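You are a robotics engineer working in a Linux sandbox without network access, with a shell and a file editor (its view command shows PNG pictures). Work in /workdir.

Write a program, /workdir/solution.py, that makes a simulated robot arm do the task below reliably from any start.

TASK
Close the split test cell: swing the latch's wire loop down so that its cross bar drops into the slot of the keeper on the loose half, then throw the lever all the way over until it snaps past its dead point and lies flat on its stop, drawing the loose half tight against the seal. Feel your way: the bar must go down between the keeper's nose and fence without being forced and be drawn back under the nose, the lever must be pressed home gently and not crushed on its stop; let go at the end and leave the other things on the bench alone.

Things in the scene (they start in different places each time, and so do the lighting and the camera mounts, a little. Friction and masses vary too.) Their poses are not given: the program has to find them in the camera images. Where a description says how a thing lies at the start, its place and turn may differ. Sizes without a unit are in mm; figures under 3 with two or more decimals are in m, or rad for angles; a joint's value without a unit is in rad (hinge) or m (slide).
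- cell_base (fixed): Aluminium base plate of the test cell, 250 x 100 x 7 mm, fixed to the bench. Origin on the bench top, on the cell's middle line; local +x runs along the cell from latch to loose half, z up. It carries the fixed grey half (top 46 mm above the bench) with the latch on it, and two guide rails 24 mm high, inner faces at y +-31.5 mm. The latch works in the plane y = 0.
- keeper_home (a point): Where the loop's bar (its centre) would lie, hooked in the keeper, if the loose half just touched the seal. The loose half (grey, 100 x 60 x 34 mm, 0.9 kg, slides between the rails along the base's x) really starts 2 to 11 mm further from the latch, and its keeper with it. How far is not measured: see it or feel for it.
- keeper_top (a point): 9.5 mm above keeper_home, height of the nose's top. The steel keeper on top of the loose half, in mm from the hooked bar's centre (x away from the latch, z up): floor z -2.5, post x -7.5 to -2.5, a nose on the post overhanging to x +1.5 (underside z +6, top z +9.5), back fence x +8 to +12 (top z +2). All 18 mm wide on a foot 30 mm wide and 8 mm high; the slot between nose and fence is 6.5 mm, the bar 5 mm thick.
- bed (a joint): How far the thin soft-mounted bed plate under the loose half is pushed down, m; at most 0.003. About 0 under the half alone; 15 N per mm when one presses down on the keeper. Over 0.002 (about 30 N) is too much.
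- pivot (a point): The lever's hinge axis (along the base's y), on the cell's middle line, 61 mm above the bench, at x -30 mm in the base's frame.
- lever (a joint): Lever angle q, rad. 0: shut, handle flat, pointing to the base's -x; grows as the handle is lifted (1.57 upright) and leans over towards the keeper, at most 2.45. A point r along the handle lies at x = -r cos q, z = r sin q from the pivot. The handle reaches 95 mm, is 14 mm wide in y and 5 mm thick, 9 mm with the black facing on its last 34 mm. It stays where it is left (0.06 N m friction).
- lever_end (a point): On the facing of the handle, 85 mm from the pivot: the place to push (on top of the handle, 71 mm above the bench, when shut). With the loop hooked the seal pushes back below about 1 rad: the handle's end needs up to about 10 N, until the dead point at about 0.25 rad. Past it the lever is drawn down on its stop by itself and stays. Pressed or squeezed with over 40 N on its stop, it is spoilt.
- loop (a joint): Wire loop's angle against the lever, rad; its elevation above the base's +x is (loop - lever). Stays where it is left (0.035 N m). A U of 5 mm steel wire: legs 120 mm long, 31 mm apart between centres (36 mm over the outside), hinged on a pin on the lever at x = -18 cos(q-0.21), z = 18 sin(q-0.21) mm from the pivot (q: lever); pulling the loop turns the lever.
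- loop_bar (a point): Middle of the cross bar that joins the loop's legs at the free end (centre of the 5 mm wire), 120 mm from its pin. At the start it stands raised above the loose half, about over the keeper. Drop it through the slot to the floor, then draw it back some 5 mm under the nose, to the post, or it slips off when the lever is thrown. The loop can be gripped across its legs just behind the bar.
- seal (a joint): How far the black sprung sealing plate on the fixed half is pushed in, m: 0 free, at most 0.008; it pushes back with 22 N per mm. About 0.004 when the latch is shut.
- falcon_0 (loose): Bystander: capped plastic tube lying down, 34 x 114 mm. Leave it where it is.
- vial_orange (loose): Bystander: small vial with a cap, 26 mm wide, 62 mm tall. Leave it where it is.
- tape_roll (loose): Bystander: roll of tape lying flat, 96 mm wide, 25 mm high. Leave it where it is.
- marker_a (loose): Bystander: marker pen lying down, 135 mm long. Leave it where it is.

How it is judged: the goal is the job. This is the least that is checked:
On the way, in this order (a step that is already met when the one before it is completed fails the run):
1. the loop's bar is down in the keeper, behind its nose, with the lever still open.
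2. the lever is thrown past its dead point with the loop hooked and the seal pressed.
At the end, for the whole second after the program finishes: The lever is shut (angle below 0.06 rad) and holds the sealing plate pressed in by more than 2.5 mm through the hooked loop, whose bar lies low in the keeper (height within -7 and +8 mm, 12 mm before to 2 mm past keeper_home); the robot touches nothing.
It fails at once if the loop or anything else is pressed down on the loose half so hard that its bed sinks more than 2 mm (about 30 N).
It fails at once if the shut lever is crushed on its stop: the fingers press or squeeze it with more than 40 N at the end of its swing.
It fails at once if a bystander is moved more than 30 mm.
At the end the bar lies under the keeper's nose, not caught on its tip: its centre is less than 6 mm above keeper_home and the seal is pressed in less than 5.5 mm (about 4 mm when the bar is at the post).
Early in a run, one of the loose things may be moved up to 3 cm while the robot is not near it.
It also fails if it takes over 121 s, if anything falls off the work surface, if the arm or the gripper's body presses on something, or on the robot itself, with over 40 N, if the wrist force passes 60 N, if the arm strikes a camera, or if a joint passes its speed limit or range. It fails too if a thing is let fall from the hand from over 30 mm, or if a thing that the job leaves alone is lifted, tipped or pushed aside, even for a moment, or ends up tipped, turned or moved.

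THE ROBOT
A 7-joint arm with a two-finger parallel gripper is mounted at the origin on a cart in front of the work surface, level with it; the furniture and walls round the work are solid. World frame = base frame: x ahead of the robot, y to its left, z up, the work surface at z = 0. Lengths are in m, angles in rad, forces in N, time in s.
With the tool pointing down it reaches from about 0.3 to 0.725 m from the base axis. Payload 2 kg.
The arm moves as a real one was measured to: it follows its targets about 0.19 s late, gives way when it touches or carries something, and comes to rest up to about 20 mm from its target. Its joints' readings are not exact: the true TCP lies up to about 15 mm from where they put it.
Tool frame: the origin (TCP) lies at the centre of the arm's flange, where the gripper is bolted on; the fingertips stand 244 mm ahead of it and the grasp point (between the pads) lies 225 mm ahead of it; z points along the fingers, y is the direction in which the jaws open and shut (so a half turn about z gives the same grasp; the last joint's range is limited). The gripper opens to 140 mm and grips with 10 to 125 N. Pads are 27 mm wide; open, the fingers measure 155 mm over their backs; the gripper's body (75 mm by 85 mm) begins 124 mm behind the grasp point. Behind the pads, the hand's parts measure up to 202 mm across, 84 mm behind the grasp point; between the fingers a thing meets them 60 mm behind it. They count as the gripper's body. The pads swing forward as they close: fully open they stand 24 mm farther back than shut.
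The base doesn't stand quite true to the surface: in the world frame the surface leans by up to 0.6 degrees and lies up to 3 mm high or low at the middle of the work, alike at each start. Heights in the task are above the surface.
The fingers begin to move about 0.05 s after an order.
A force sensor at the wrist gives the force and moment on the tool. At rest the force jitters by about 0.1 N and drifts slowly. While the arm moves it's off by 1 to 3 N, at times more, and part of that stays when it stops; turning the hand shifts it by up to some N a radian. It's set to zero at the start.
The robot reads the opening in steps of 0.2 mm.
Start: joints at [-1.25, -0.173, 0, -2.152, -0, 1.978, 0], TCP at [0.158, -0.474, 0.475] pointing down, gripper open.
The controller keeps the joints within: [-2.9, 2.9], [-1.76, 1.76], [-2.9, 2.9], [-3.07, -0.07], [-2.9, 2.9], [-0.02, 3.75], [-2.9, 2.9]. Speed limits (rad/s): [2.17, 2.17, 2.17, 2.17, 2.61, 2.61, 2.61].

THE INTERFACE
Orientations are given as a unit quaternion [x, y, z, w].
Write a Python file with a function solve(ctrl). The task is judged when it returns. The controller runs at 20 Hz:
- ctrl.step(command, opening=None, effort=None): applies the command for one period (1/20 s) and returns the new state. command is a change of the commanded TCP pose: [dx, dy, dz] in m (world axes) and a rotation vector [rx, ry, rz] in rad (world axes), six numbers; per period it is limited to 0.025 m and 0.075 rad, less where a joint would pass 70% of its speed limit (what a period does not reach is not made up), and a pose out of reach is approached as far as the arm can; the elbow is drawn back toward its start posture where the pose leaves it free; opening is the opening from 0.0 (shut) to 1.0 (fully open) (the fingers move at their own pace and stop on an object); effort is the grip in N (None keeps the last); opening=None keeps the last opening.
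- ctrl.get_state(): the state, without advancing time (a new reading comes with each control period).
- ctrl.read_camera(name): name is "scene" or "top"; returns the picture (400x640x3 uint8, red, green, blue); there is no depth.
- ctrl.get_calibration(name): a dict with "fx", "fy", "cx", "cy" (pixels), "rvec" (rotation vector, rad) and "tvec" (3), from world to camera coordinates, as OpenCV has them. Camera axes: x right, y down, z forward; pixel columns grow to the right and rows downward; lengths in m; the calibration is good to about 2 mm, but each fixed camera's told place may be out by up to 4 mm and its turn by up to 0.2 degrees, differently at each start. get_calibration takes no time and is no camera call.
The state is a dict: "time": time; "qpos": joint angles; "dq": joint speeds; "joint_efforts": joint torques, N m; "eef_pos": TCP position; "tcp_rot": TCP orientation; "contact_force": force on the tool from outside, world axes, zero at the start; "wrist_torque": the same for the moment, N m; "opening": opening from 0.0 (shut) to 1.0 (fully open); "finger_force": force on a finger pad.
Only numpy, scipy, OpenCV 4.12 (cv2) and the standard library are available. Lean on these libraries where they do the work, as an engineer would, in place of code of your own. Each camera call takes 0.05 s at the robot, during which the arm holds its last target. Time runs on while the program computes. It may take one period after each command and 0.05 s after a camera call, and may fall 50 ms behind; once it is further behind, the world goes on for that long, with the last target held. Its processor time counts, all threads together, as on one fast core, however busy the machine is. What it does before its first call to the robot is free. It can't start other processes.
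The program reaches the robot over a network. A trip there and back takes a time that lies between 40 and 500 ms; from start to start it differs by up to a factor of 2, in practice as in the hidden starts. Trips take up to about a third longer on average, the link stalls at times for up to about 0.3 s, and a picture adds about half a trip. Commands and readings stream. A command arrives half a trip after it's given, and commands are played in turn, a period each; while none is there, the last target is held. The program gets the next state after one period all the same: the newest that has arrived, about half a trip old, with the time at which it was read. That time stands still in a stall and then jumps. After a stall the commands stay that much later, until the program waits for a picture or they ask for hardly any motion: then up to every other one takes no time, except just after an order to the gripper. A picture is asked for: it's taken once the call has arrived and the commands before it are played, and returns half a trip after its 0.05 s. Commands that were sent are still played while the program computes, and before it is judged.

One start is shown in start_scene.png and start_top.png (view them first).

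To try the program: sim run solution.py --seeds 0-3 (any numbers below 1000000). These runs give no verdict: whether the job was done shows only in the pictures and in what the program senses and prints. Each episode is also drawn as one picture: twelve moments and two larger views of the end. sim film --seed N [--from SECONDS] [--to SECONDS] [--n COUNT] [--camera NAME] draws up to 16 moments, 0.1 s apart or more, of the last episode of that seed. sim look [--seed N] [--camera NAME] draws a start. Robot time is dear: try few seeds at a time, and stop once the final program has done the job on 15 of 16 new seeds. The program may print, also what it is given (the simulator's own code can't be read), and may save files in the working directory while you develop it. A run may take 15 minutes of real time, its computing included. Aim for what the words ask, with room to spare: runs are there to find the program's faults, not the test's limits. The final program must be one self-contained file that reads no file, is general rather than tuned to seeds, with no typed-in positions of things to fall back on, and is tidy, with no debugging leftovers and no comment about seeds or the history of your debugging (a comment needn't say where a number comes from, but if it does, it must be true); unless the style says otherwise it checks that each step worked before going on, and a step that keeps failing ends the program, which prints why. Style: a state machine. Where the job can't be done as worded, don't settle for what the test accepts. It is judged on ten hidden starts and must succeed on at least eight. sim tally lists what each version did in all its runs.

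View /workdir/start_scene.png

View /workdir/start_top.png

```bash
cd /workdir; ls -la; sim --help; sim run --help; sim film --help; sim look --help; nproc; python3 -V
```

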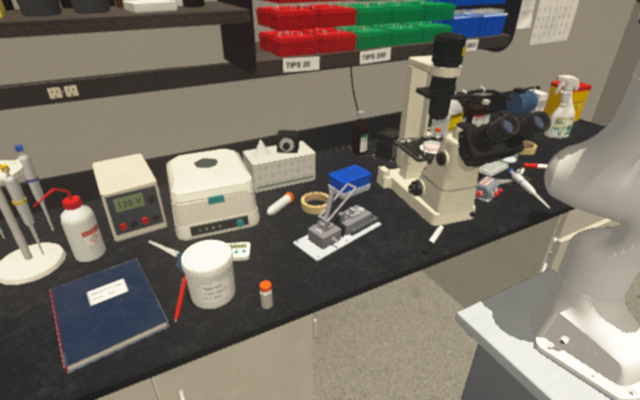

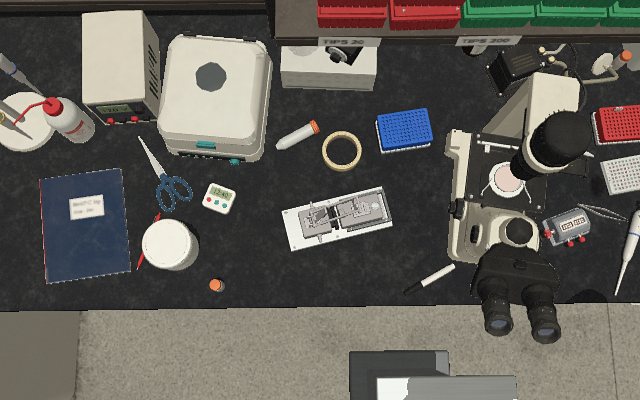

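```text
total 832
drwxr-xr-x  3 agent agent   4096 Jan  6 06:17 .
drwxr-xr-x 23 root  root    4096 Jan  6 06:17 ..
drwxr-xr-x  2 agent agent   4096 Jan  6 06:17 pics
-rw-r--r--  1 agent agent 405890 Jan  1  1970 start_scene.png
-rw-r--r--  1 agent agent 426600 Jan  1  1970 start_top.png
usage: sim [-h] {run,look,film,tally} ...

positional arguments:
  {run,look,film,tally}

options:
  -h, --help            show this help message and exit
usage: sim run [-h] [--seeds SEEDS] [--film] program

positional arguments:
  program

options:
  -h, --help     show this help message and exit
  --seeds SEEDS
  --film
usage: sim film [-h] [--seed SEED] [--from START] [--to STOP] [--n N]
                [--camera CAMERA]

options:
  -h, --help       show this help message and exit
  --seed SEED
  --from START
  --to STOP
  --n N
  --camera CAMERA
usage: sim look [-h] [--seed SEED] [--camera CAMERA]

options:
  -h, --help       show this help message and exit
  --seed SEED
  --camera CAMERA
4
Python 3.13.15
```

```bash
cd /workdir; for s in 0 1 2 3; do sim look --seed $s; done; ls -la pics; python3 -c "
import cv2
a=cv2.imread('start_top.png')[160:280,260:420];b=cv2.imread('start_scene.png')[160:280,260:420]
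cv2.imwrite('z.png',cv2.vconcat([cv2.resize(x,None,fx=6,fy=6,interpolation=cv2.INTER_CUBIC) for x in (a,b)]))"; pip list 2>/dev/null
```

View /workdir/z.png

```text
picture: /workdir/pics/look_1.png
picture: /workdir/pics/look_2.png
picture: /workdir/pics/look_3.png
picture: /workdir/pics/look_4.png
total 1616
drwxr-xr-x 2 agent agent   4096 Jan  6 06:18 .
drwxr-xr-x 3 agent agent   4096 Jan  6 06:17 ..
-rw-r--r-- 1 agent agent 401952 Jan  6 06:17 look_1.png
-rw-r--r-- 1 agent agent 410723 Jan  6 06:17 look_2.png
-rw-r--r-- 1 agent agent 411081 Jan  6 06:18 look_3.png
-rw-r--r-- 1 agent agent 410620 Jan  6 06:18 look_4.png
```

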